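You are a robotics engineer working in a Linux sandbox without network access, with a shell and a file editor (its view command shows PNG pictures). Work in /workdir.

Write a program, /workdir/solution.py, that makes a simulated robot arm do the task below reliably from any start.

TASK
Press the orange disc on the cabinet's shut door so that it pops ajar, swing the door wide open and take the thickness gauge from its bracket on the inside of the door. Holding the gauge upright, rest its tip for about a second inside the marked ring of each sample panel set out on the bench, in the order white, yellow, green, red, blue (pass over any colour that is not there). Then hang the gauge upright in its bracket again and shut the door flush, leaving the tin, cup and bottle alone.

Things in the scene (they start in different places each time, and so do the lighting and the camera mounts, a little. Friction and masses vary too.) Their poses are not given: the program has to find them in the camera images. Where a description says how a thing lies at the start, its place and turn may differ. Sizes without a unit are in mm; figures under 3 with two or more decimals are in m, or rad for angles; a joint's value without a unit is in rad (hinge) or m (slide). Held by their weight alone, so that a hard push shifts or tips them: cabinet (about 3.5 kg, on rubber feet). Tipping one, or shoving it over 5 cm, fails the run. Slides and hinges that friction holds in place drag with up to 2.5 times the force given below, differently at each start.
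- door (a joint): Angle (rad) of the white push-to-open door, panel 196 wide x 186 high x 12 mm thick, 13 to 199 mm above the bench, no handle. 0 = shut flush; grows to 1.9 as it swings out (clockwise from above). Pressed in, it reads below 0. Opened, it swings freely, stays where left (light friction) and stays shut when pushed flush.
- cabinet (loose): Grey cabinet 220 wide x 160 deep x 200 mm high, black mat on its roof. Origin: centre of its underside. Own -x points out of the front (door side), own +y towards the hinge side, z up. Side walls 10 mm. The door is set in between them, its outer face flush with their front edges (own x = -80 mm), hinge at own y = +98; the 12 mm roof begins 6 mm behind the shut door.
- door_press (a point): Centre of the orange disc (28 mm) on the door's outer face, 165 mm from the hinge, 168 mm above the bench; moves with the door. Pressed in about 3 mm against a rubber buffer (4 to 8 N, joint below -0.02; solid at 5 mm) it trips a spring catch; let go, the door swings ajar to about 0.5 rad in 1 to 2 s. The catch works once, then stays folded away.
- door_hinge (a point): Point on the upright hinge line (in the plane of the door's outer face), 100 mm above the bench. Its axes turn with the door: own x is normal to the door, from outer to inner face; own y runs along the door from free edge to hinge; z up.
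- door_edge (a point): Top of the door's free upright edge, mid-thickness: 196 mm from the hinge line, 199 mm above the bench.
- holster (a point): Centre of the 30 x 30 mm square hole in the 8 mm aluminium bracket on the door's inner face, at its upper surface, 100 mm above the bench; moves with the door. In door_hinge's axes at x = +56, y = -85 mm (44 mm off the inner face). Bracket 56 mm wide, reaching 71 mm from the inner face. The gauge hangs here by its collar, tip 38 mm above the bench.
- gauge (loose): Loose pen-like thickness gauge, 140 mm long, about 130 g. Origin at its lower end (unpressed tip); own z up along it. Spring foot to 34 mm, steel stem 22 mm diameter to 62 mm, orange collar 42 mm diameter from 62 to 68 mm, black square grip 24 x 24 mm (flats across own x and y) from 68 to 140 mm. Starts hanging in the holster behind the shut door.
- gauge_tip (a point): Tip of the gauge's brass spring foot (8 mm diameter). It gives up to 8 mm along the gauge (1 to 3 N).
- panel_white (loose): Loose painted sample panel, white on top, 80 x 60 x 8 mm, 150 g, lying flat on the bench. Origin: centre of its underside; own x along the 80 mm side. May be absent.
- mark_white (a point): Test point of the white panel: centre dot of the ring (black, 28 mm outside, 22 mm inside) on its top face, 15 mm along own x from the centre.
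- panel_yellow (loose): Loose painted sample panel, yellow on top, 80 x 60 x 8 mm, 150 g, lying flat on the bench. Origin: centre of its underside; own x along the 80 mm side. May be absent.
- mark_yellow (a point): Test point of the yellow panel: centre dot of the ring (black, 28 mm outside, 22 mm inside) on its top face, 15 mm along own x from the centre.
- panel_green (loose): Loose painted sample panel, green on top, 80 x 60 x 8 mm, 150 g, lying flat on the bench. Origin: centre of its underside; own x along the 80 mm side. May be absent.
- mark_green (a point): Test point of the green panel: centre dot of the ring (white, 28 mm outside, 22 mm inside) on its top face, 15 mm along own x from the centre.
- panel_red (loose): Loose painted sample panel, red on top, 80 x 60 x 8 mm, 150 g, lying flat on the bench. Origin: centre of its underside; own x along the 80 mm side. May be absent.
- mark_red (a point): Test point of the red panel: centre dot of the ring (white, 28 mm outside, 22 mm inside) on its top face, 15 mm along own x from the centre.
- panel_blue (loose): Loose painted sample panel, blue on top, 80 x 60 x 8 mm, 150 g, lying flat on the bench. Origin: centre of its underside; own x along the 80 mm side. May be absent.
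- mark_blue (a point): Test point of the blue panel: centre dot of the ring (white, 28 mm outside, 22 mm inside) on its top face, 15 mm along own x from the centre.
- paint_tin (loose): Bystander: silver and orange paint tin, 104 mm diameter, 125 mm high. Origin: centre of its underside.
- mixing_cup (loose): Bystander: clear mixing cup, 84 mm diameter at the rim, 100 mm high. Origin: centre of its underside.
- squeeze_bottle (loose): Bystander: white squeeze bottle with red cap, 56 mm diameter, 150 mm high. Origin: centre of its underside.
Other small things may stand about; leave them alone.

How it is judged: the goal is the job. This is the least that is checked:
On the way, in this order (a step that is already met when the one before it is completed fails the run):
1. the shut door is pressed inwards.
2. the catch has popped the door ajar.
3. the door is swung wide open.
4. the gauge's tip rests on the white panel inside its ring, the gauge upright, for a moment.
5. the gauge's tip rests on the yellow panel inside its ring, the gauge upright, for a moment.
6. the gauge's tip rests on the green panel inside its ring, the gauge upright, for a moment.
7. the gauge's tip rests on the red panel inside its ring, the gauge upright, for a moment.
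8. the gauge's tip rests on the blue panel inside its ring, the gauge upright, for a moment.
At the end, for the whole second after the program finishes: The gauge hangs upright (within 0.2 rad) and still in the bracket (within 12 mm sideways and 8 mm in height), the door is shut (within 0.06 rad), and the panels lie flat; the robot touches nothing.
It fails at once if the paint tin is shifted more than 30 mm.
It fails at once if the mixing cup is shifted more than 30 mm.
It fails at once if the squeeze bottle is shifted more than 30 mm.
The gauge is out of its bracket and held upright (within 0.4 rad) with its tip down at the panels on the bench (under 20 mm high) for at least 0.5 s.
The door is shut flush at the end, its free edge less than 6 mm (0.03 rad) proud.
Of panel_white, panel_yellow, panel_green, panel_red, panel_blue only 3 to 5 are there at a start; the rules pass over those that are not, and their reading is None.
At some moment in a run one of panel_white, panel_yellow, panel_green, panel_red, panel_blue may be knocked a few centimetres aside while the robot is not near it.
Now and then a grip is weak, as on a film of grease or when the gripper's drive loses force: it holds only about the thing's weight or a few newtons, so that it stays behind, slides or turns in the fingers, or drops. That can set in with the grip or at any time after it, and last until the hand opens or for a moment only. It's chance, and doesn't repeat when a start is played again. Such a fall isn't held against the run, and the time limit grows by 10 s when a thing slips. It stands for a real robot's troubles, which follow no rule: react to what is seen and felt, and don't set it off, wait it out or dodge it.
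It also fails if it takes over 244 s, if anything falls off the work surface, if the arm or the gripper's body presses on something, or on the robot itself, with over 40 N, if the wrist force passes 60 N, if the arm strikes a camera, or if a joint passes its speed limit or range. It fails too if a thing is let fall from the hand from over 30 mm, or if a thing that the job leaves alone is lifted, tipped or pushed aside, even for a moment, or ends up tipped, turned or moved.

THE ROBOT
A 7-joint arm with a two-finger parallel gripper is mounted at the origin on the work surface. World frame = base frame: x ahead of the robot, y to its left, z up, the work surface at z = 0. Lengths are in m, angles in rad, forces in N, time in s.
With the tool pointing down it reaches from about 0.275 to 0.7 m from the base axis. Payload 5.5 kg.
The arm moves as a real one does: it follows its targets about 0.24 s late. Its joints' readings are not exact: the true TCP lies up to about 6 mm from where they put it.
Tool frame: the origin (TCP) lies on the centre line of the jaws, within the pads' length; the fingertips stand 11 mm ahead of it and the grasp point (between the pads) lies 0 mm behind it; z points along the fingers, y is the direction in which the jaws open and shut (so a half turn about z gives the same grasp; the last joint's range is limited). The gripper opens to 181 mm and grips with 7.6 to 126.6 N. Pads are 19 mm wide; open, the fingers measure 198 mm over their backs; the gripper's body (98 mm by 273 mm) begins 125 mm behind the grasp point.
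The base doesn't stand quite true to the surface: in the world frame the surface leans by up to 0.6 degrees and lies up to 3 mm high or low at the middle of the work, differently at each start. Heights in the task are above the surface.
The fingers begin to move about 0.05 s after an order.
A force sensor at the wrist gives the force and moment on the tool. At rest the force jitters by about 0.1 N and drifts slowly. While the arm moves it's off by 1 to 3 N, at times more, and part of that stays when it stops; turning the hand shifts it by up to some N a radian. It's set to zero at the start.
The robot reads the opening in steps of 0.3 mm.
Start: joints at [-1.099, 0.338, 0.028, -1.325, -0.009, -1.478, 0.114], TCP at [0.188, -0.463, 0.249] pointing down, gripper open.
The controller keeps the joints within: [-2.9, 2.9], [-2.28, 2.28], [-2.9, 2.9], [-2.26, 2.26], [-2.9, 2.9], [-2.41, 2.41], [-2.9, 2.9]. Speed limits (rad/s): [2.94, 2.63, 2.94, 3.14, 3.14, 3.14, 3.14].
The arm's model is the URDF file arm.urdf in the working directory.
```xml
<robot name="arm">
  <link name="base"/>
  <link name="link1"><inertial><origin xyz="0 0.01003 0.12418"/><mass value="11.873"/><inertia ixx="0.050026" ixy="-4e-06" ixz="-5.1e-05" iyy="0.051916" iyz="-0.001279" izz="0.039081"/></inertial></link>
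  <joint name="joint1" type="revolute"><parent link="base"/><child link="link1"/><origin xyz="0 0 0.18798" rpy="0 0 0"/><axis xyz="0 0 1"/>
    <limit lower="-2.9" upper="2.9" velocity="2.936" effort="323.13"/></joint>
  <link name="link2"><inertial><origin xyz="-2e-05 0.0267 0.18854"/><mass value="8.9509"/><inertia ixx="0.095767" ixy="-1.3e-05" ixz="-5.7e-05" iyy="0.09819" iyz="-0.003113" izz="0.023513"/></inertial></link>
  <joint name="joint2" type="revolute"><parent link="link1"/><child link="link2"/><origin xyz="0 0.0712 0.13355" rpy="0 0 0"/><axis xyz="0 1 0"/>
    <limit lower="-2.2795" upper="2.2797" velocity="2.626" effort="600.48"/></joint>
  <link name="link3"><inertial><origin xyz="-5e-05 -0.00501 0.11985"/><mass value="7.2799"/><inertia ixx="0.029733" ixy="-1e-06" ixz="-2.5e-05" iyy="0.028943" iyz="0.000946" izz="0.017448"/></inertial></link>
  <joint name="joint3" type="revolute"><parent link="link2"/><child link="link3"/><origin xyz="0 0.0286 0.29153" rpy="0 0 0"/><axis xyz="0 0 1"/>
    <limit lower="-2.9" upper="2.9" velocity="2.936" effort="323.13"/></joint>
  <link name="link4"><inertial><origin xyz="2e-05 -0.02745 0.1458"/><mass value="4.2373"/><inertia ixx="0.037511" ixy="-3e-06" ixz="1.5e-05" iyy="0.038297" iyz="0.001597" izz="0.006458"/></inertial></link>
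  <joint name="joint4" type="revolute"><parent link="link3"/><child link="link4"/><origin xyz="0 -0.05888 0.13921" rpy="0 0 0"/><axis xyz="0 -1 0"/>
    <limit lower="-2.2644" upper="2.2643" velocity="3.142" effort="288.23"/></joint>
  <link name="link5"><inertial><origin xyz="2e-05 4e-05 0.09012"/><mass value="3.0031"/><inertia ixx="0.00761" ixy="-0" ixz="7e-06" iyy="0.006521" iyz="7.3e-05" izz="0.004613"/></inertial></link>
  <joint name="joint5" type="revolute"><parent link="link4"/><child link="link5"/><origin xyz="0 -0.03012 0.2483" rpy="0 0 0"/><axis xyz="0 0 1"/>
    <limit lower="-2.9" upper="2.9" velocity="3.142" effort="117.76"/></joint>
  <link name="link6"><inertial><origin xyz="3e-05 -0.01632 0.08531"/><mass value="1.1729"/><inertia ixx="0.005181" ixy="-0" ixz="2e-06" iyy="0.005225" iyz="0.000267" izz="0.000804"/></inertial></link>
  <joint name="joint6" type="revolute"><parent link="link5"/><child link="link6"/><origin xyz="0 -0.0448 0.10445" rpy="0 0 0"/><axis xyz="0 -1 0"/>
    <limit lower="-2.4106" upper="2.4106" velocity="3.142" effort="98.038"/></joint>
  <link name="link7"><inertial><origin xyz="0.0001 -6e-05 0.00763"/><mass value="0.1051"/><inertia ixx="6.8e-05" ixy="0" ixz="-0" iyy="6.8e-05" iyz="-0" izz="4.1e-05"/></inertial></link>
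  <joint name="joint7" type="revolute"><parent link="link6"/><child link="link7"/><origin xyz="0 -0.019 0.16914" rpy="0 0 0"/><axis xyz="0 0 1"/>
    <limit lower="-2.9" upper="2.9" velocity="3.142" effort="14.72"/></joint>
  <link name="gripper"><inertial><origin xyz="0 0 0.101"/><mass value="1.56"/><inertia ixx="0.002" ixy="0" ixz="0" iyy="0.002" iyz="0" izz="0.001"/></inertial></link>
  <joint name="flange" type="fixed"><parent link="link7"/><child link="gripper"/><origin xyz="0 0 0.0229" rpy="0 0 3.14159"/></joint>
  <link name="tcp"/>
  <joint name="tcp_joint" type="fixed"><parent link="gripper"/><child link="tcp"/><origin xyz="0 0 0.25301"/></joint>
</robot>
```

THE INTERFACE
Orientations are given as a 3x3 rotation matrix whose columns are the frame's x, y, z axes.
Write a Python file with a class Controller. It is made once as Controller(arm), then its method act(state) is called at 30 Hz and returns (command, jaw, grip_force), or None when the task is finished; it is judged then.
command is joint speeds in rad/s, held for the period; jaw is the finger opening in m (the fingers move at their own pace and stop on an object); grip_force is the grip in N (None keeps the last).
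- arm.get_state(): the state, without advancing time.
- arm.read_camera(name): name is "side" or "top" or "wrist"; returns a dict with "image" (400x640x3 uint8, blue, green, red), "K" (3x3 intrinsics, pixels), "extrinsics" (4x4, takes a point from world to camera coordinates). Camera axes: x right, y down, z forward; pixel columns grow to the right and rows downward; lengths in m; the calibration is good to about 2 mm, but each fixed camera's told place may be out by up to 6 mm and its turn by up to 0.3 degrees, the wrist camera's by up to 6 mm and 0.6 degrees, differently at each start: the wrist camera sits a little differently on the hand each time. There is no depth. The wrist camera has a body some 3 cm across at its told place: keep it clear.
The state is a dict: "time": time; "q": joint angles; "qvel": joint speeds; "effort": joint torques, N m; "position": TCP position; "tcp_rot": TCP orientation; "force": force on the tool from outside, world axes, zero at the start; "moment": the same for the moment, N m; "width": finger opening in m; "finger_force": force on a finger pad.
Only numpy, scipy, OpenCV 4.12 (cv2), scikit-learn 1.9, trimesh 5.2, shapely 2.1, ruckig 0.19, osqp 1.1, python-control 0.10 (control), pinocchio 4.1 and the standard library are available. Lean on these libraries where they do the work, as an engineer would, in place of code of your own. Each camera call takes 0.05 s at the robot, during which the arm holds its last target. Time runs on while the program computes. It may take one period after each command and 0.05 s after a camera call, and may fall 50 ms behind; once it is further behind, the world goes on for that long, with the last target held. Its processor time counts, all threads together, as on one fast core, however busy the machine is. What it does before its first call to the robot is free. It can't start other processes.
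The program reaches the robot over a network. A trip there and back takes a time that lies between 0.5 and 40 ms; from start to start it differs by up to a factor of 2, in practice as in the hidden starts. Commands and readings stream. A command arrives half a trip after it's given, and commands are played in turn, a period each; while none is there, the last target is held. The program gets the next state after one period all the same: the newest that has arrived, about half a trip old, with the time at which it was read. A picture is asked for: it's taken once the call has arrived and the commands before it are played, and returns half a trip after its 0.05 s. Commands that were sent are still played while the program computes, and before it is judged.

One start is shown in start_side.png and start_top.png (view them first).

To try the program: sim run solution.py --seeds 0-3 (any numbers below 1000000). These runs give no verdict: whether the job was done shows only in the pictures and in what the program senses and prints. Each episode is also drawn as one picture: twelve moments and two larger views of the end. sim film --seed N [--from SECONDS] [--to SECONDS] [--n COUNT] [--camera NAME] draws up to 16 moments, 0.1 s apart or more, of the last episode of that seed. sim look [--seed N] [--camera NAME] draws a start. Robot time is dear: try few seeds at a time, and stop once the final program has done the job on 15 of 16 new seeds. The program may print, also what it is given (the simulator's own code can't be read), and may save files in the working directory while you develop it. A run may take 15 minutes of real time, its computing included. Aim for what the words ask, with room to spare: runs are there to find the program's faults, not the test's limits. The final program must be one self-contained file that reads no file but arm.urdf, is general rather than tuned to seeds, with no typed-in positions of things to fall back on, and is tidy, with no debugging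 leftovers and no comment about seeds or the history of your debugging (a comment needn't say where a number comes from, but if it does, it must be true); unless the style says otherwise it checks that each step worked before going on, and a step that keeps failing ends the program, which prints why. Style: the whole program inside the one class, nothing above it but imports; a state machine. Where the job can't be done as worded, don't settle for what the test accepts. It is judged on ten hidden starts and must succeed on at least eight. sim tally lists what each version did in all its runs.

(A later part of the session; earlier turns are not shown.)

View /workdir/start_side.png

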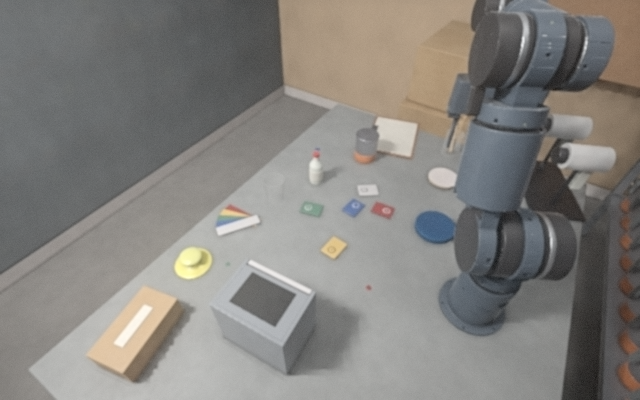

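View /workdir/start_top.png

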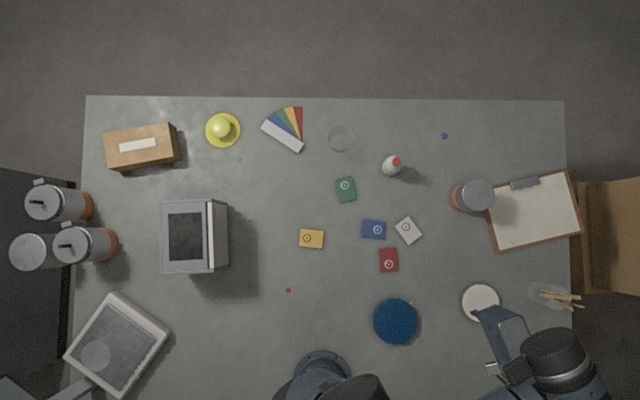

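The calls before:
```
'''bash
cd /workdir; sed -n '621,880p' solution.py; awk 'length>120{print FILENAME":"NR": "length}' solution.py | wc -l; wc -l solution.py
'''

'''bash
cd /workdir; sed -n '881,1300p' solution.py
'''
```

```text

    # ------------------------------------------------------------------ door moves

    def _choose_lean(self):
        """Turn and tilt of the hand at the cabinet's front: the farther off that is, the more it leans to the base."""
        for self.lean in ((0.0, 0.1), (-0.3, 0.25), (-0.6, 0.35), (-0.9, 0.4)):
            poses = (self._cabinet_viewpoint(), self._disc_pose(0.05) + [0, 0, 0.07, 0, 0], self._disc_pose(-0.01),
                     self._swing_pose(0.3, 0.0) + [0, 0, 0.06, 0, 0])
            if self._reachable(*[pose + np.r_[0.03 * pose[:2], 0, 0, 0] for pose in poses]):
                return

    def _cabinet_viewpoint(self):
        turn, tilt = self.lean
        back = -0.1 * self._tool_frame([0, 0, 0, np.pi + turn, tilt])[:3, 2]
        return self._at(self._cabinet_frame(self.cabinet), back + (-0.035, 0.0, self.ROOF), np.pi + turn, tilt)

    def _view_cabinet(self, first=False):
        yield from self._rise()
        self.jaw = self.FULL_OPEN
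        yield from self._fly(self._cabinet_viewpoint())
        yield from self._settle()
        view = self._look("wrist")
        if first:
            self.cabinet = self._find_cabinet(view, self.cabinet[:2], (0.14, 0.14),
                                              self.cabinet[3] + np.linspace(-0.09, 0.09, 7))
        self._fit_door(view)

    def _view_holster(self):
        yield from self._rise()
        self.jaw = 0.1
        yield from self._fly(self._at(self._door_frame(self.cabinet, self.door), (0.05, self.HOLSTER[1], 0.245), 0.0, 0.15))
        yield from self._settle()
        view = self._look("wrist", frames=2)
        self._fit_door(view)
        self.holster_view, self.bench = view, self.cabinet[2]

    def _disc_pose(self, gap):
        """Hand pose with the corner of the shut fingertips `gap` in front of the shut door's disc."""
        yaw, tilt = np.pi + self.lean[0], 0.4
        across = self.FINGER_THICKNESS * np.clip(self.lean[0] / 0.3, -1, 1)
        corner = self._apply(self._tool_frame([0, 0, 0, yaw, tilt]), (-self.PAD_HALF, -across, self.FINGERTIP))
        return self._at(self._door_frame(self.cabinet, 0.0), self.DISC - corner - [gap, 0, 0], yaw, tilt)

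    def _swing_pose(self, angle, offset):
        """Hand pose with the fingers `offset` along the normal of the door at `angle`, just below its top."""
        place = self._apply(self._door_frame(self.cabinet, angle), (offset, self.DISC[1], 0.183))
        yaw = np.interp(angle, (0.4, self.WIDE_OPEN), (self.lean[0] - np.pi, -self.WIDE_OPEN))
        return self._unwrap(np.r_[place, self.cabinet[3] + yaw, np.interp(angle, (0.4, 1.3), (self.lean[1], 0.0))])

    def _push_disc(self, depth, force):
        """Push the disc `depth` past the first resistance, or until `force`, and ease off again."""
        self.jaw = 0.0
        gap = 0.012 + 0.17 * max(self.door, 0.0)
        yield from self._move(self._disc_pose(gap + 0.025) + [0, 0, 0.06, 0, 0])
        yield from self._move(self._disc_pose(gap + 0.025), speed=0.1)
        yield from self._move(self._disc_pose(gap), speed=0.05)
        yield from self._settle()
        inward = self._cabinet_frame(self.cabinet)[:3, 0]
        rest = self._force()
        push = lambda: (rest - self._force()) @ inward
        if not (yield from self._move(self._disc_pose(-0.008), speed=0.006, until=lambda: push() > 1.3)):
            raise self.Failed("the door was not felt")
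        ahead = (self.pose[:3] - self.reading["position"]) @ inward + 0.0006
        yield from self._shift(inward * max(depth - ahead, 0.0), speed=0.004, until=lambda: push() > force)
        yield from self._wait(0.5)
        yield from self._shift(-inward * 0.007, speed=0.015)

    def _swing(self, start, end, offset):
        """Lower the shut fingers at door angle `start` and sweep them to `end`, `offset` along the door's normal."""
        place = lambda angle: self._swing_pose(angle, offset)
        self.jaw = 0.0
        above = place(start)
        above[2] = self.CLEAR_HEIGHT
        yield from self._fly(above)
        yield from self._settle()
        yield from self._move(place(start), speed=0.04, limit=5.0)
        arc = abs(end - start)
        yield from self._follow(lambda s: place(start + s * (end - start)), 0.165 * arc, arc, speed=0.07, accel=0.06)
        yield from self._wait(0.3)
        yield from self._move(place(end - 0.05 * np.sign(end - start)) + [0, 0, 0.01, 0, 0])
        yield from self._rise()

    # ------------------------------------------------------------------ frames

    @staticmethod
    def _frame(origin, yaw=0.0, pitch=0.0, roll=0.0):
        return pin.SE3(pin.rpy.rpyToMatrix(roll, pitch, yaw), np.array(origin, float)).homogeneous

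    @staticmethod
    def _apply(frame, points):
        return np.asarray(points) @ frame[:3, :3].T + frame[:3, 3]

    @staticmethod
    def _direction(heading):
        return np.array([np.cos(heading), np.sin(heading), 0.0])

    @staticmethod
    def _wrap(angle):
        return (angle + np.pi) % (2 * np.pi) - np.pi

    def _tool_frame(self, pose):
        return self._frame(pose[:3], pose[3], pose[4], np.pi)

    def _pose_of(self, tool):
        _, tilt, yaw = pin.rpy.matrixToRpy(tool[:3, :3])
        return self._unwrap(np.r_[tool[:3, 3], yaw, tilt])

    def _unwrap(self, pose):
        """The same pose with its yaw within half a turn of the arm's heading, as the last joint needs."""
        heading = np.arctan2(pose[1], pose[0])
        return np.r_[pose[:3], heading + self._wrap(pose[3] - heading), pose[4]]

    def _at(self, frame, point, yaw=0.0, tilt=0.0):
        """Hand pose given in an upright frame."""
        return self._unwrap(np.r_[self._apply(frame, point), np.arctan2(frame[1, 0], frame[0, 0]) + yaw, tilt])

    def _cabinet_frame(self, cabinet):
        return self._frame(cabinet[:3], cabinet[3])

    def _door_frame(self, cabinet, angle):
        return self._cabinet_frame(cabinet) @ self._frame(self.HINGE, -angle)

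    # ------------------------------------------------------------------ motion

    def _forward(self, q):
        pin.framesForwardKinematics(self.model, self.data, q)
        return self.data.oMf[self.tcp_id].homogeneous

    def _inverse(self, pose, q, rounds=3):
        """Joint angles for `pose` near `q`, with the third joint left as it is, and the error that remains."""
        goal = self._tool_frame(pose)
        for _ in range(rounds):
            tool = self._forward(q)
            error = np.r_[goal[:3, 3] - tool[:3, 3], pin.log3(goal[:3, :3] @ tool[:3, :3].T)]
            jacobian = pin.computeFrameJacobian(self.model, self.data, q, self.tcp_id, pin.LOCAL_WORLD_ALIGNED)
            jacobian[:, 2] = 0.0
            step = jacobian.T @ np.linalg.solve(jacobian @ jacobian.T + 1e-5 * np.eye(6), error)
            q = q + step / max(1.0, np.abs(step).max() / 0.3)
        return q, np.linalg.norm(error)

    def _within_span(self, pose):
        """`pose`, shifted towards or away from the base if the elbow would have to straighten or fold too far."""
        wrist = self._apply(self._tool_frame(pose), (0.0, 0.0, -self.WRIST_TO_TCP))
        radius = np.hypot(*wrist[:2])
        allowed = np.sqrt(np.maximum(np.square(self.SPAN) - (wrist[2] - self.SHOULDER_HEIGHT) ** 2, 0.26 ** 2))
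        return pose + np.r_[wrist[:2] * (np.clip(radius, *allowed) / radius - 1), 0.0, 0.0, 0.0]

    def _reachable(self, *poses):
        """Whether the hand can go through `poses` in turn, clear of the joint stops and of singularities."""
        q, last = self.q, self.pose
        for pose in poses:
            if np.abs(self._within_span(pose) - pose).max() > 1e-6:
                return False
            for between in np.linspace(last, pose, 2 + int(np.abs(pose - last).max() / 0.3))[1:]:
                q, error = self._inverse(self._within_span(between), q, rounds=6)
                if error > 1e-3 or (np.abs(q) > self.JOINT_RANGE).any() or q[5] > -0.3:
                    return False
            last = pose
        return True

    def _force(self):
        return np.mean(self.forces, axis=0)

    def _wait(self, seconds):
        for _ in range(round(seconds / self.DT)):
            yield np.zeros(7)

    def _settle(self):
        """Wait until the arm has caught up with its target and the fingers have stopped."""
        yield from self._wait(0.2)
        for _ in range(8):
            position, width = self.reading["position"], self.reading["width"]
            yield from self._wait(0.13)
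            if np.linalg.norm(self.reading["position"] - position) < 3e-4 and abs(self.reading["width"] - width) < 5e-4:
                return

    def _follow(self, path, length, turn, speed=0.25, accel=0.4, until=None, limit=14.0, watch=True):
        """Run along path(0..1). Returns True if `until` stopped it; fails if the force grows by over `limit`.

        A gauge in the hand is felt for all along and, with `watch`, looked at every few periods.
        """
        scale = max(length, turn * 0.25, 1e-4)
        plan, profile = InputParameter(1), Trajectory(1)
        plan.target_position = [1.0]
        plan.max_velocity = [min(speed / max(length, 1e-4), 1.3 / max(turn, 1e-4))]
        plan.max_acceleration, plan.max_jerk = [accel / scale], [5 * accel / scale]
        Ruckig(1).calculate(plan, profile)
        rest = self._force()
        for tick in range(1, int(profile.duration / self.DT) + 2):
            pose = self._within_span(path(profile.at_time(min(tick * self.DT, profile.duration))[0][0]))
            q, error = self._inverse(pose, self.q)
            if error > 0.005 or (np.abs(q) > self.JOINT_RANGE + 0.05).any():
                raise self.Failed("the arm is at the end of its reach")
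            self.pose = pose
            speeds = (q - self.q) / self.DT
            yield speeds / max(1.0, np.abs(speeds).max() / self.JOINT_SPEED)
            if until is not None and until():
                return True
            if np.linalg.norm(self._force() - rest) > limit and np.linalg.norm(self._force()) > np.linalg.norm(rest):
                raise self.Failed("the hand ran into something")
            if self.hold is not None and (not self._gripping() or watch and tick % 12 == 0):
                self._check_hold()
        return False

    def _move(self, goal, **options):
        start = self.pose
        change = goal - start
        return (yield from self._follow(lambda s: start + s * change, np.linalg.norm(change[:3]),
                                        np.linalg.norm(change[3:]), **options))

    def _shift(self, offset, **options):
        return (yield from self._move(self.pose + np.r_[offset, 0.0, 0.0], **options))

    def _rise(self, height=CLEAR_HEIGHT):
        if self.pose[2] < height - 0.002:
            yield from self._shift((0.0, 0.0, height - self.pose[2]), speed=0.15, limit=30.0)

    def _fly(self, goal):
        """Go up above everything on the bench, then to `goal` in an arc about the base."""
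        yield from self._rise()
        path = lambda s, start=self.pose: self._between(start, goal, s)
        length = 2 * np.linalg.norm(np.diff([path(0)[:3], path(0.5)[:3], path(1)[:3]], axis=0), axis=1).max()
        yield from self._follow(path, length, np.linalg.norm(goal[3:] - self.pose[3:]), speed=0.35)

    @staticmethod
    def _between(start, goal, share):
        polar = lambda pose: np.r_[np.hypot(*pose[:2]), np.arctan2(pose[1], pose[0]), pose[2:]]
        radius, heading, *rest = polar(start) + share * (polar(goal) - polar(start))
        return np.r_[radius * np.cos(heading), radius * np.sin(heading), rest]

    # ------------------------------------------------------------------ image tools

    def _look(self, name, frames=1):
        """A picture (the mean of `frames`) with its projection matrix from world points to pixels."""
        shots = [self.arm.read_camera(name) for _ in range(frames)]
        view = SimpleNamespace(image=np.mean([shot["image"] for shot in shots], axis=0, dtype=np.float32),
                               K=shots[-1]["K"], extrinsics=shots[-1]["extrinsics"], width=self.reading["width"])
        if name == "wrist":
            if self.mount is None:
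                self.mount = view.extrinsics @ self._forward(np.array(self.reading["q"]))
            view.tool = np.linalg.inv(view.extrinsics) @ self.mount
            view.extrinsics = self.correction @ view.extrinsics
        view.P = view.K @ view.extrinsics[:3]
        return view

    @staticmethod
    def _project(P, points):
        pixels = points @ P[:, :3].T + P[:, 3]
        return pixels[..., :2] / pixels[..., 2:]

    @staticmethod
    def _sample(image, pixels):
        pixels = pixels.astype(np.float32)
        return cv2.remap(image, pixels[..., 0], pixels[..., 1], cv2.INTER_LINEAR, borderValue=(np.nan,) * 3)

    @staticmethod
    def _grey(view):
        return cv2.GaussianBlur(view.image.mean(axis=2), (0, 0), 0.8)

    @staticmethod
28
1265 solution.py
```

```text
    def _colour(view):
        return cv2.GaussianBlur(view.image, (0, 0), 0.8)

    @staticmethod
    def _orange(view):
        """High on orange, lower on yellow, nil on red and grey."""
        image = cv2.GaussianBlur(view.image, (0, 0), 0.8)
        typical = np.median(image[:300:4, ::4], axis=(0, 1))
        blue, green, red = cv2.split(image * np.float32(np.clip(typical.mean() / typical, 0.92, 1.08)))
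        return 300 * np.maximum(np.minimum(red - green, 2 * (green - blue)), 0) / (red + 30)

    def _without_hand(self, view, image):
        """The wrist image with the gripper, and the gauge in it, blanked out."""
        image, P = image.copy(), view.P @ view.tool
        box = lambda xs, ys, zs: np.stack(np.meshgrid(xs, ys, zs), axis=-1).reshape(-1, 3)
        parts = [box((-0.032, 0.032), (-0.14, 0.14), (-0.14, -0.19))]
        for side in (-1, 1):
            across = lambda depth: side * (view.width / 2 + np.array([-0.002, depth]))
            parts += [np.r_[box((-0.012, 0.012), across(0.012), [0.013]), box((-0.016, 0.016), across(0.02), [-0.065])],
                      np.r_[box((-0.016, 0.016), across(0.022), [-0.06]), box((-0.016, 0.016), across(0.025), [-0.12])],
                      box((-0.026, 0.026), across(0.058), (-0.12, -0.14))]
        if self.hold is not None:
            gauge = np.r_[self._arc(0.006, 0.002)[:, 0], self._arc(0.023, 0.065)[:, 0], self._arc(0.018, 0.14)[:, 0]]
            parts.append(self._apply(np.linalg.inv(self._tool_frame(self.hold)), gauge))
        mask = np.zeros(image.shape[:2], np.uint8)
        for part in parts:
            cv2.fillConvexPoly(mask, cv2.convexHull(np.int32(self._project(P, part))), 1)
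        image[mask > 0] = np.nan
        return image

    @staticmethod
    def _plan_view(view, centre, half, height, step):
        """The picture laid on a level plane, with x along the columns and y along the rows, and its corner."""
        corner = np.subtract(centre[:2], half)
        to_world = np.array([[step, 0, corner[0]], [0, step, corner[1]], [0, 0, height], [0, 0, 1]])
        size = [round(2 * h / step) + 1 for h in half]
        return cv2.warpPerspective(view.image, view.P @ to_world, size, borderMode=cv2.BORDER_REPLICATE,
                                   flags=cv2.INTER_CUBIC | cv2.WARP_INVERSE_MAP), corner

    @staticmethod
    def _grid(radius, step, yaw=0.0):
        """Own x and y of the cells of a square template whose axes are turned by `yaw`."""
        cells = round(radius / step)
        x, y = np.meshgrid(*[np.arange(-cells, cells + 1) * step] * 2)
        return x * np.cos(yaw) + y * np.sin(yaw), y * np.cos(yaw) - x * np.sin(yaw)

    @staticmethod
    def _correlate(image, template, mask, noise):
        """Normalised correlation with a masked template; areas flatter than `noise` score low."""
        weights = np.float32(mask / mask.sum())
        template = template - (template * weights).sum()
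        template = np.float32(template * weights / np.sqrt((template ** 2 * weights).sum()))
        image = np.float32(image - image.mean())
        variance = cv2.filter2D(image ** 2, -1, weights) - cv2.filter2D(image, -1, weights) ** 2
        return cv2.filter2D(image, -1, template) / np.sqrt(np.maximum(variance, 0) + noise ** 2)

    @staticmethod
    def _outline(corners, spacing=0.006):
        """A polyline cut into short segments. Seen from above, the brighter side is on their right."""
        corners = np.array(corners, float)
        runs = [np.linspace(a, b, 2 + int(np.linalg.norm(b - a) / spacing)) for a, b in zip(corners, corners[1:])]
        return np.concatenate([np.stack([run[:-1], run[1:]], axis=1) for run in runs])

    def _arc(self, radius, height, start=0.0, end=2 * np.pi, count=36):
        angles = np.linspace(start, end, count + 1)
        return self._outline(np.c_[radius * np.cos(angles), radius * np.sin(angles), 0 * angles + height], 1.0)

    @staticmethod
    def _normals(segments):
        along = segments[..., 1, :] - segments[..., 0, :]
        return along[..., ::-1] * [-1, 1] / np.linalg.norm(along, axis=-1, keepdims=True)

    def _slope(self, image, pixels, normals):
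        """Rise of a grey image along the normals; for a colour image, the size of the change."""
        change = np.nan_to_num(self._sample(image, pixels + normals) - self._sample(image, pixels - normals))
        return change if image.ndim == 2 else np.linalg.norm(change, axis=-1)

    def _support(self, image, outlines):
        """For each of several projected outlines, how well it lies on the edges of the image (at most 1)."""
        return np.tanh(self._slope(image, outlines.mean(axis=-2), self._normals(outlines)) / 30).mean(axis=1)

    def _fit(self, images, outlines, guess, spread, reaches, contrast=6.0):
        """Move the projected outlines(parameters), one for each image, onto the edges within `reaches` pixels.

        Returns the parameters and, for each segment, whether it then lies on an edge.
        """
        def nearest_edges(image, segments, reach):
            offsets = np.arange(-reach, reach + 0.1, 0.5)
            middles, normals = segments.mean(axis=1), self._normals(segments)
            slopes = self._slope(image, middles[:, None] + offsets[:, None] * normals[:, None], normals[:, None])
            peak = slopes[:, 1:-1].argmax(axis=1) + 1
            before, top, after = (slopes[np.arange(len(peak)), peak + k] for k in (-1, 0, 1))
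            offset = offsets[peak] + np.clip(0.25 * (before - after) / np.minimum(before - 2 * top + after, -1e-3), -0.5, 0.5)
            return middles + offset[:, None] * normals, normals, (top > contrast) & (top >= before) & (top >= after)

        guess, spread = np.array(guess, float), np.array(spread, float)
        misses = lambda values: ((np.concatenate(outlines(values)).mean(axis=1) - edges) * normals).sum(axis=1)[found]
        cauchy = lambda miss: np.sign(miss) * np.sqrt(np.log1p(miss ** 2))
        change = np.zeros(len(guess))
        for reach in reaches:
            seen = [nearest_edges(*pair, reach) for pair in zip(images, outlines(guess + change * spread))]
            edges, normals, found = map(np.concatenate, zip(*seen))
            noise = max(0.5, reach / 5)
            change = least_squares(lambda c: np.r_[cauchy(misses(guess + c * spread) / noise), c], change, max_nfev=15).x
        values = guess + change * spread
        found[found] = np.abs(misses(values)) < 1.0
        return values, found

    # ------------------------------------------------------------------ perception

    def _fit_mount(self, views):
        def pads(width):
            x, y, z = self.PAD_HALF, width / 2, self.FINGERTIP
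            return np.concatenate([self._outline([(-x, -y, -0.045), (-x, -y, z), (x - 0.002, -y, z)], 0.002),
                                   self._outline([(x - 0.002, y, z), (-x, y, z), (-x, y, -0.045)], 0.002)])

        edges = [pads(view.width) for view in views]
        correction = lambda c: self._frame(c[:3], *c[3:])
        outlines = lambda c: [self._project(views[0].K @ (correction(c) @ self.mount)[:3], edge) for edge in edges]
        best, on_edge = self._fit([self._grey(view) for view in views], outlines, np.zeros(6),
                                [0.004] * 3 + [0.007] * 3, (20, 10, 4, 2))
        if on_edge.mean() < 0.5:
            raise self.Failed("the finger pads were not made out")
        self.correction = correction(best)

    def _find_cabinet(self, view, centre, half, yaws):
        """Rough (x, y, z, yaw) of the cabinet, from the mat and the top of the shut door."""
        step = 0.004
        plan, corner = self._plan_view(view, centre, half, self.ROOF, step)
        shade = np.log(np.maximum(plan.mean(axis=2), 0) + 10)
        matches = []
        for yaw in yaws:
            x, y = self._grid(0.14, step, yaw)
            template = -1.0 * ((np.abs(x) < self.MAT_HALF[0]) & (np.abs(y) < self.MAT_HALF[1]))
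            template += (np.abs(y) < 0.098) * (0.6 * (np.abs(x + 0.074) < 0.006) - 0.6 * (np.abs(x + 0.065) < 0.003))
            scores = self._correlate(shade, template, (np.abs(x) < 0.08) & (np.abs(y) < 0.11), 0.08)
            _, score, _, cell = cv2.minMaxLoc(scores)
            matches.append((score, *(corner + np.array(cell) * step), 0.0, yaw))
        score, *cabinet = max(matches)
        if score < 0.45:
            raise self.Failed("the cabinet was not found")
        return np.array(cabinet)

    def _fit_door(self, view, near=None):
        """Refine the cabinet's pose from its mat, and measure the door's angle from its edges and its bracket."""
        grey, colour = (self._without_hand(view, image) for image in (self._grey(view), self._colour(view)))
        rectangle = lambda x0, x1, y0, y1, z, spacing: self._outline(
            [(x0, y0, z), (x1, y0, z), (x1, y1, z), (x0, y1, z), (x0, y0, z)], spacing)
        (a, b), (x, y, z) = self.MAT_HALF, self.HOLSTER
        thick, wide, high = self.DOOR_THICKNESS, self.DOOR_WIDTH, self.DOOR_TOP
        mat = rectangle(-a, a, -b, b, self.ROOF, 0.006)
        top = rectangle(0, thick, -wide, 0, high, 0.006)
        faces = [self._outline([(side, -wide, high), (side, -wide, self.DOOR_BOTTOM), (side, 0, self.DOOR_BOTTOM)], 0.01)
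                 for side in (0, thick)]
        bracket = np.concatenate([rectangle(thick, thick + 0.071, y - 0.028, y + 0.028, z, 0.005),
                                  rectangle(x - 0.015, x + 0.015, y - 0.015, y + 0.015, z, 0.005)])
        mat_seen = lambda c: self._project(view.P @ self._cabinet_frame(c), mat)
        door_seen = lambda c, angle, edges: self._project(view.P @ self._door_frame(c, angle), edges)
        eye = np.linalg.inv(view.extrinsics)[:3, 3]
        from_within = lambda angle: self._apply(np.linalg.inv(self._door_frame(cabinet, angle)), eye)[0] > thick / 2

        cabinet, _ = self._fit([grey], lambda c: [mat_seen(c)], self.cabinet, (0.004, 0.004, 0.004, 0.015), (10, 5, 2))
        angles = np.arange(-0.02, 1.95, 0.008) if near is None else near + np.arange(-0.2, 0.2, 0.008)
        tops = np.array([door_seen(cabinet, angle, top) for angle in angles])
        sides = np.array([door_seen(cabinet, angle, faces[int(from_within(angle))]) for angle in angles])
        brackets = np.array([door_seen(cabinet, angle, bracket) for angle in angles])
        scores = (self._support(colour, tops) - self._support(grey, tops) / 2 + self._support(colour, sides) / 2
                  + (angles > 1.0) * self._support(colour, brackets) / 2)
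        angle = angles[scores.argmax()]
        edges = np.concatenate([top, faces[int(from_within(angle))]] + [bracket] * int(angle > 1.0))
        both, on_edge = self._fit([grey, colour], lambda c: [mat_seen(c), door_seen(c, c[4], edges)],
                                  np.r_[cabinet, angle], (0.002, 0.002, 0.002, 0.008, 0.015), (3, 2))
        if on_edge[len(mat):].sum() < 35:
            raise self.Failed("the door was not made out")
        self.cabinet, self.door = both[:4], both[4]

    def _sight_panels(self, view, centre=FIELD[0], half=FIELD[1]):
        """Rings in view, as (score, colour, rough (x, y, z, yaw)); the score is nil unless one sits on a painted panel."""
        step, height = 0.002, self.bench + self.PANEL_TOP
        plan, corner = self._plan_view(view, centre, half, height, step)
        shade = np.log(np.maximum(plan, 0) + 10)
        fine = lambda image: cv2.GaussianBlur(image, (0, 0), 0.8) - cv2.GaussianBlur(image, (0, 0), 2.2)
        radius = np.hypot(*self._grid(0.03, step))
        ring = np.exp(-((radius - (self.RING_INNER + self.RING_OUTER) / 2) / 0.0025) ** 2) + np.exp(-(radius / 0.003) ** 2)
        scores = self._correlate(fine(shade.mean(axis=2)), fine(ring), radius < 0.019, 0.01)
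        strength = np.abs(scores)
        shade = cv2.GaussianBlur(shade, (0, 0), 1.0)
        tint = shade - 0.7 * shade.mean(axis=2, keepdims=True)
        along, ends = np.linspace(-0.8, 0.8, 5), np.ones(5)
        rim = np.r_[along, along, ends, -ends], np.r_[ends, -ends, along, along]
        yaws = np.arange(0, 2 * np.pi, 0.1)

        def on_rim(cell, margin):
            x, y = (side * (size + margin) for side, size in zip(rim, self.PANEL_HALF))
            points = np.exp(1j * yaws)[:, None] * (x - self.MARK_OFFSET + 1j * y) / step
            return self._sample(tint, np.clip(np.dstack([points.real, points.imag]) + cell, 0, np.subtract(tint.shape[1::-1], 2)))

        sightings = []
        for row, column in np.argwhere((strength > 0.65) & (strength == ndimage.maximum_filter(strength, 15))):
            cell = np.array([column, row])
            inside, outside = on_rim(cell, -0.005), on_rim(cell, 0.006)
            paint = np.median(inside, axis=(0, 1))
            within, beyond = (np.linalg.norm(values - paint, axis=2) for values in (inside, outside))
            fits = ((beyond - within) / (beyond + within + 0.03)).mean(axis=1)
            hue = paint - np.median(on_rim(cell, 0.02)[fits.argmax()], axis=0)
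            likeness = {colour: hue @ axis / np.linalg.norm(axis) for colour, axis in self.HUES.items()}
            if scores[row, column] < 0:
                colour = "yellow" if likeness["yellow"] > 0.075 else "white"
            else:
                colour = max(("green", "red", "blue"), key=likeness.get)
            painted = hue.mean() > 0.015 if colour == "white" else likeness[colour] > 0.025
            score = strength[row, column] + 0.5 * fits.max() if painted and fits.max() > 0.12 else 0.0
            sightings.append((score, colour, np.r_[corner + cell * step, height, yaws[fits.argmax()]]))
        return sightings

    @staticmethod
    def _best_sightings(sightings):
        """The marks by colour: one to each colour and one to each place."""
        panels = {}
        for score, colour, mark in sorted(sightings, key=lambda sighting: -sighting[0]):
            if score > 0.88 and colour not in panels and all(np.linalg.norm((mark - other)[:2]) > 0.035 for other in panels.values()):
                panels[colour] = mark
        return panels

    def _map_clutter(self, view):
        """Map of the bench, 0 where it is bare or holds a panel and up to 1 at the edges of other things."""
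        step = 0.004
        plan, corner = self._plan_view(view, (0.4, 0.0), (0.6, 0.8), 0.02, step)
        shade = np.log(np.maximum(plan, 0) + 20)
        edges = np.linalg.norm(cv2.GaussianBlur(shade, (0, 0), 0.8) - cv2.GaussianBlur(shade, (0, 0), 2.0), axis=2)
        cells = np.clip((edges / np.median(edges) - 3) / 5, 0, 1)
        for mark in self.panels.values():
            centre = self._apply(self._frame(mark[:3], mark[3]), (-self.MARK_OFFSET, 0, 0))[:2]
            box = cv2.boxPoints(((centre - corner) / step, np.add(self.PANEL_HALF, 0.016) * 2 / step, np.degrees(mark[3])))
            cv2.fillConvexPoly(cells, np.int32(box.round()), 0)
        for place, radius, _ in self.bystanders:
            cv2.circle(cells, np.int32((place - corner) / step), round(radius / step), 1.0, cv2.FILLED)
        return SimpleNamespace(cells=ndimage.maximum_filter(cv2.blur(cells, (3, 3)), 5), corner=corner, step=step)

    def _find_bystanders(self, view):
        """(place, radius, height) of whatever looks like the bottle's red cap or the rim of the tin or the cup."""
        step = 0.002
        plan, corner = self._plan_view(view, *self.FIELD, self.BOTTLE[1] - 0.008, step)
        blue, green, red = cv2.split(cv2.GaussianBlur(plan, (0, 0), 1.0))
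        _, _, stats, centres = cv2.connectedComponentsWithStats(np.uint8((red > 1.2 * green) & (red - green > 2 * (green - blue))))
        sizes = stats[:, [cv2.CC_STAT_WIDTH, cv2.CC_STAT_HEIGHT]] * step
        found = [(corner + cell * step, *self.BOTTLE) for cell in centres[((sizes > 0.017) & (sizes < 0.045)).all(axis=1)]]
        for (radius, height), clear, least in ((self.TIN, False, 0.59), (self.CUP, True, 0.24)):
            plan, corner = self._plan_view(view, *self.FIELD, height, step)
            down, across = np.gradient(cv2.GaussianBlur(plan.mean(axis=2), (0, 0), 1.2))
            doubled = (across + 1j * down) ** 2  # the same for a rising and a falling edge
            doubled /= np.abs(doubled) + 3 * np.median(np.abs(doubled))
            x, y = self._grid(radius + 0.01, step)
            weights = np.exp(-((np.hypot(x, y) - radius) / 0.003) ** 2)
            rim = np.exp(2j * np.arctan2(y, x)) * weights / weights.sum()
            scores = sum(cv2.filter2D(np.float32(part(doubled)), -1, np.float32(part(rim))) for part in (np.real, np.imag))
            if clear:  # the bench shows through, so that the picture varies little about the cup
                shade, size = np.log(cv2.GaussianBlur(np.maximum(plan, 0), (0, 0), 2.0) + 10), (round(2.4 * radius / step),) * 2
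                scores -= np.sqrt(np.maximum(cv2.blur(shade ** 2, size) - cv2.blur(shade, size) ** 2, 0).sum(axis=2)) * 1.8
            peaks = np.argwhere((scores > least) & (scores == ndimage.maximum_filter(scores, 30)))
            found += [(corner + cell[::-1] * step, radius, height) for cell in peaks]
        return [thing for thing in found if all(np.linalg.norm(thing[0] - mark[:2]) > 0.045 for mark in self.panels.values())]

    def _map_door(self):
        """Add the open door and its bracket to the clutter."""
        x, y = self.HOLSTER[:2]
        outline = self._apply(self._door_frame(self.cabinet, self.door),
                              [(-0.02, 0, 0), (-0.02, -0.215, 0), (0.03, -0.215, 0), (x + 0.04, y - 0.04, 0), (x + 0.04, 0, 0)])
        cv2.fillConvexPoly(self.clutter.cells, np.int32((outline[:, :2] - self.clutter.corner) / self.clutter.step), 3.0)

    def _fit_ring(self, view, guess, height_spread, share):
        """Centre of the ring near `guess`, its height judged by its size, or None if under `share` of it shows."""
        rims = np.concatenate([self._arc(self.RING_INNER, 0.0), self._arc(self.RING_OUTER, 0.0)[:, ::-1]])
        grey = self._without_hand(view, self._grey(view))
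        seen = lambda centre: self._project(view.P, rims + centre)
        if self._support(grey, seen(guess)[None])[0] < 0:
            grey = -grey
        centre, on_edge = self._fit([grey], lambda c: [seen(c)], guess, (0.004, 0.004, height_spread), (3, 2, 2))
        return centre if on_edge.mean() > share else None

    def _see_hanging_gauge(self, view):
        """(x, y, z, yaw) of the tip of the gauge in the bracket, or None if it does not hang there."""
        seen = lambda g, edges: self._project(view.P @ self._frame(g[:3], g[3]), edges)
        collar = self._arc(self.COLLAR_RADIUS, self.COLLAR_LOW + 0.001, -1.7, 1.7)
        gauge, on_edge = self._fit([self._orange(view)], lambda g: [seen(g, collar)[:, ::-1]],
                                   np.r_[self._seat(), self.cabinet[3] - self.door],
                                   (0.004, 0.004, 0.0003, 1e-3), (8, 4, 2), contrast=5.0)
        if on_edge.mean() < 0.5:
            return None
        h = self.GRIP_HALF
        square = lambda z: self._outline([(h, -h, z), (h, h, z), (-h, h, z), (-h, -h, z), (h, -h, z)], 0.003)
        grip = np.concatenate([square(self.GAUGE_LENGTH)] + [square(z)[:9] for z in (self.COLLAR_HIGH, *self.BAND)])
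        nudges = (-0.001, 0, 0.001)
        tries = [gauge + (x, y, 0, yaw) for yaw in np.arange(-0.8, 0.8, 0.04) for x in nudges for y in nudges]
        return tries[self._support(self._colour(view), np.array([seen(g, grip) for g in tries])).argmax()]

    def _held_edges(self):
        """The held gauge's edges: the collar's rim, the ends (tip and top), and the steps of the grip's markings."""
        across = lambda x, z, sense: self._outline([(x, -0.009 * sense, z), (x, 0.009 * sense, z)], 0.004)
        tip = self._apply(self._frame((0, 0, 0.004), pitch=0.75), self._arc(0.004, 0.0, 1.2, -1.2, 5))
        return (self._arc(self.COLLAR_RADIUS + 0.0003, self.COLLAR_LOW, 1.7, -1.7, 18),
                np.concatenate([tip, across(self.GRIP_HALF, self.GAUGE_LENGTH, 1)]),
                np.concatenate([across(self.GRIP_HALF, self.COLLAR_HIGH, 1),
                                across(0.0137, self.BAND[0], -1), across(0.013, self.BAND[1], 1)]))

    def _held_outlines(self, view, holds, edges):
        """Edges of the gauge as the wrist camera sees them, for each of `holds`."""
        holds = np.asarray(holds)[:, None, None]
        x, y, z = np.moveaxis(edges - holds[..., :3], -1, 0)
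        cos, sin = np.cos(holds[..., 4]), np.sin(holds[..., 4])
        return self._project(view.P @ view.tool, np.stack([x * cos - z * sin, -y, -x * sin - z * cos], axis=-1))

    def _fit_hold(self, view, guess, reaches, shift=0.003, slide=0.003, turn=0.03):
        colour = self._colour(view)
        outlines = lambda hold: [self._held_outlines(view, [hold], edges)[0] for edges in self.held_edges]
        return self._fit([colour, colour, colour[..., 2].copy()], outlines, guess, (shift, 0.001, slide, 1e-3, turn), reaches)

    def _find_hold(self, view, expected=None):
        """How the gauge sits between the pads, about as `expected` or else anywhere; None if it is not made out."""
        rim, ends, steps = self.held_edges
        colour, orange = self._colour(view), self._orange(view)
        red = colour[..., 2].copy()
        support = lambda image, holds, edges: self._support(image, self._held_outlines(view, holds, edges))
        score = lambda holds: support(colour, holds, rim) + support(orange, holds, rim) + 2 * support(red, holds, steps)

        def best(across, along, tilts):
            holds = np.stack(np.meshgrid(across, [0.0], along, [0.0], tilts), axis=-1).reshape(-1, 5)
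            return holds[score(holds).argmax()]

        def refined(hold):
            pivot = np.array([self.GRIP_HALF, 0.0, self.COLLAR_HIGH])
            holds = np.array([np.r_[self._apply(self._frame(pivot, 0.0, turn), hold[:3] - pivot), 0.0, hold[4] + turn]
                              for turn in np.arange(-0.1, 0.101, 0.01)])
            hold = holds[(score(holds) + support(colour, holds, ends)).argmax()]
            return self._fit_hold(view, hold, (3, 2, 1.5), shift=0.001, slide=0.005)

        if expected is not None:
            hold = best(np.arange(-0.006, 0.0061, 0.0004), [expected[2]], [expected[4]])
            hold, on_edge = self._fit_hold(view, hold, (2, 1.5), slide=0.0005, turn=0.003)
            return hold if on_edge.mean() > 0.42 else None
        # The picture tells little about depth, so holds with the gauge's axis near the pads' middle go first.
        for across in (np.arange(-0.002, 0.0031, 0.001), np.arange(-0.018, 0.0181, 0.002)):
            rough = np.array([best(across, np.arange(0.08, 0.152, 0.0007), [tilt]) for tilt in np.arange(-0.4, 1.35, 0.06)])
            fits = [refined(hold) for hold in rough[np.argsort(-score(rough))[:4]]]
            hold, on_edge = max(fits, key=lambda fit: fit[1].mean() + score([fit[0]])[0] / 4 - 12 * abs(fit[0][0]))
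            if on_edge.mean() > 0.55:
                return hold
        return None

    def _check_hold(self, view=None):
        """Raise Slipped unless the gauge still sits in the fingers as it did."""
        if not self._gripping():
            raise self.Slipped
        view = view or self._look("wrist")
        hold, on_edge = self._fit_hold(view, self.hold, (3,))
        if on_edge.mean() < 0.4 or self._has_moved(view, hold):
            raise self.Slipped

    def _has_moved(self, view, hold):
        before, now = self._held_outlines(view, [self.hold, hold], self.held_edges[2])
        return np.linalg.norm(now - before, axis=-1).mean() > 2.0 or abs(hold[4] - self.hold[4]) > 0.12

    def _find_lying_gauge(self, view):
        """A point on the grip of the gauge lying in view and the heading of its tip, or None."""
        step, height = 0.002, self.bench + 0.022
        centre = self._apply(view.tool, (0.04, 0.0, view.tool[2, 3]))
        plan = lambda image: self._plan_view(SimpleNamespace(image=image, P=view.P), centre, (0.32, 0.32), height, step)
        grey = self._without_hand(view, self._grey(view))
        grey = np.nan_to_num(grey, nan=np.nanmedian(grey))
        (shade, corner), (orange, _) = plan(np.log(grey + 20)), plan(self._orange(view))
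        matches = []
        for yaw in np.arange(0, 2 * np.pi, 0.1):
            x, y = self._grid(0.09, step, yaw)
            z = self.COLLAR_HIGH - x
            collar = (np.abs(z - 0.065) < 0.005) & (np.abs(y) < self.COLLAR_RADIUS)
            grip = (z > self.COLLAR_HIGH) & (z < self.GAUGE_LENGTH) & (np.abs(y) < self.GRIP_HALF + 0.001)
            band = grip & (z > self.BAND[0]) & (z < self.BAND[1])
            scores = (self._correlate(shade, -1.0 * (grip & ~band), (z > 0.07) & (z < 0.152) & (np.abs(y) < 0.026), 0.15)
                      + self._correlate(orange, collar + 0.6 * band, (np.abs(z - 0.075) < 0.035) & (np.abs(y) < 0.032), 6.0))
            _, score, _, cell = cv2.minMaxLoc(scores)
            matches.append((score, yaw, *(corner + np.array(cell) * step)))
        score, yaw, x, y = max(matches)
        if score < 0.9:
            return None
        return self._apply(self._frame((x, y, self.bench + 0.016), yaw), (self.COLLAR_HIGH - 0.11, 0, 0)), yaw
```

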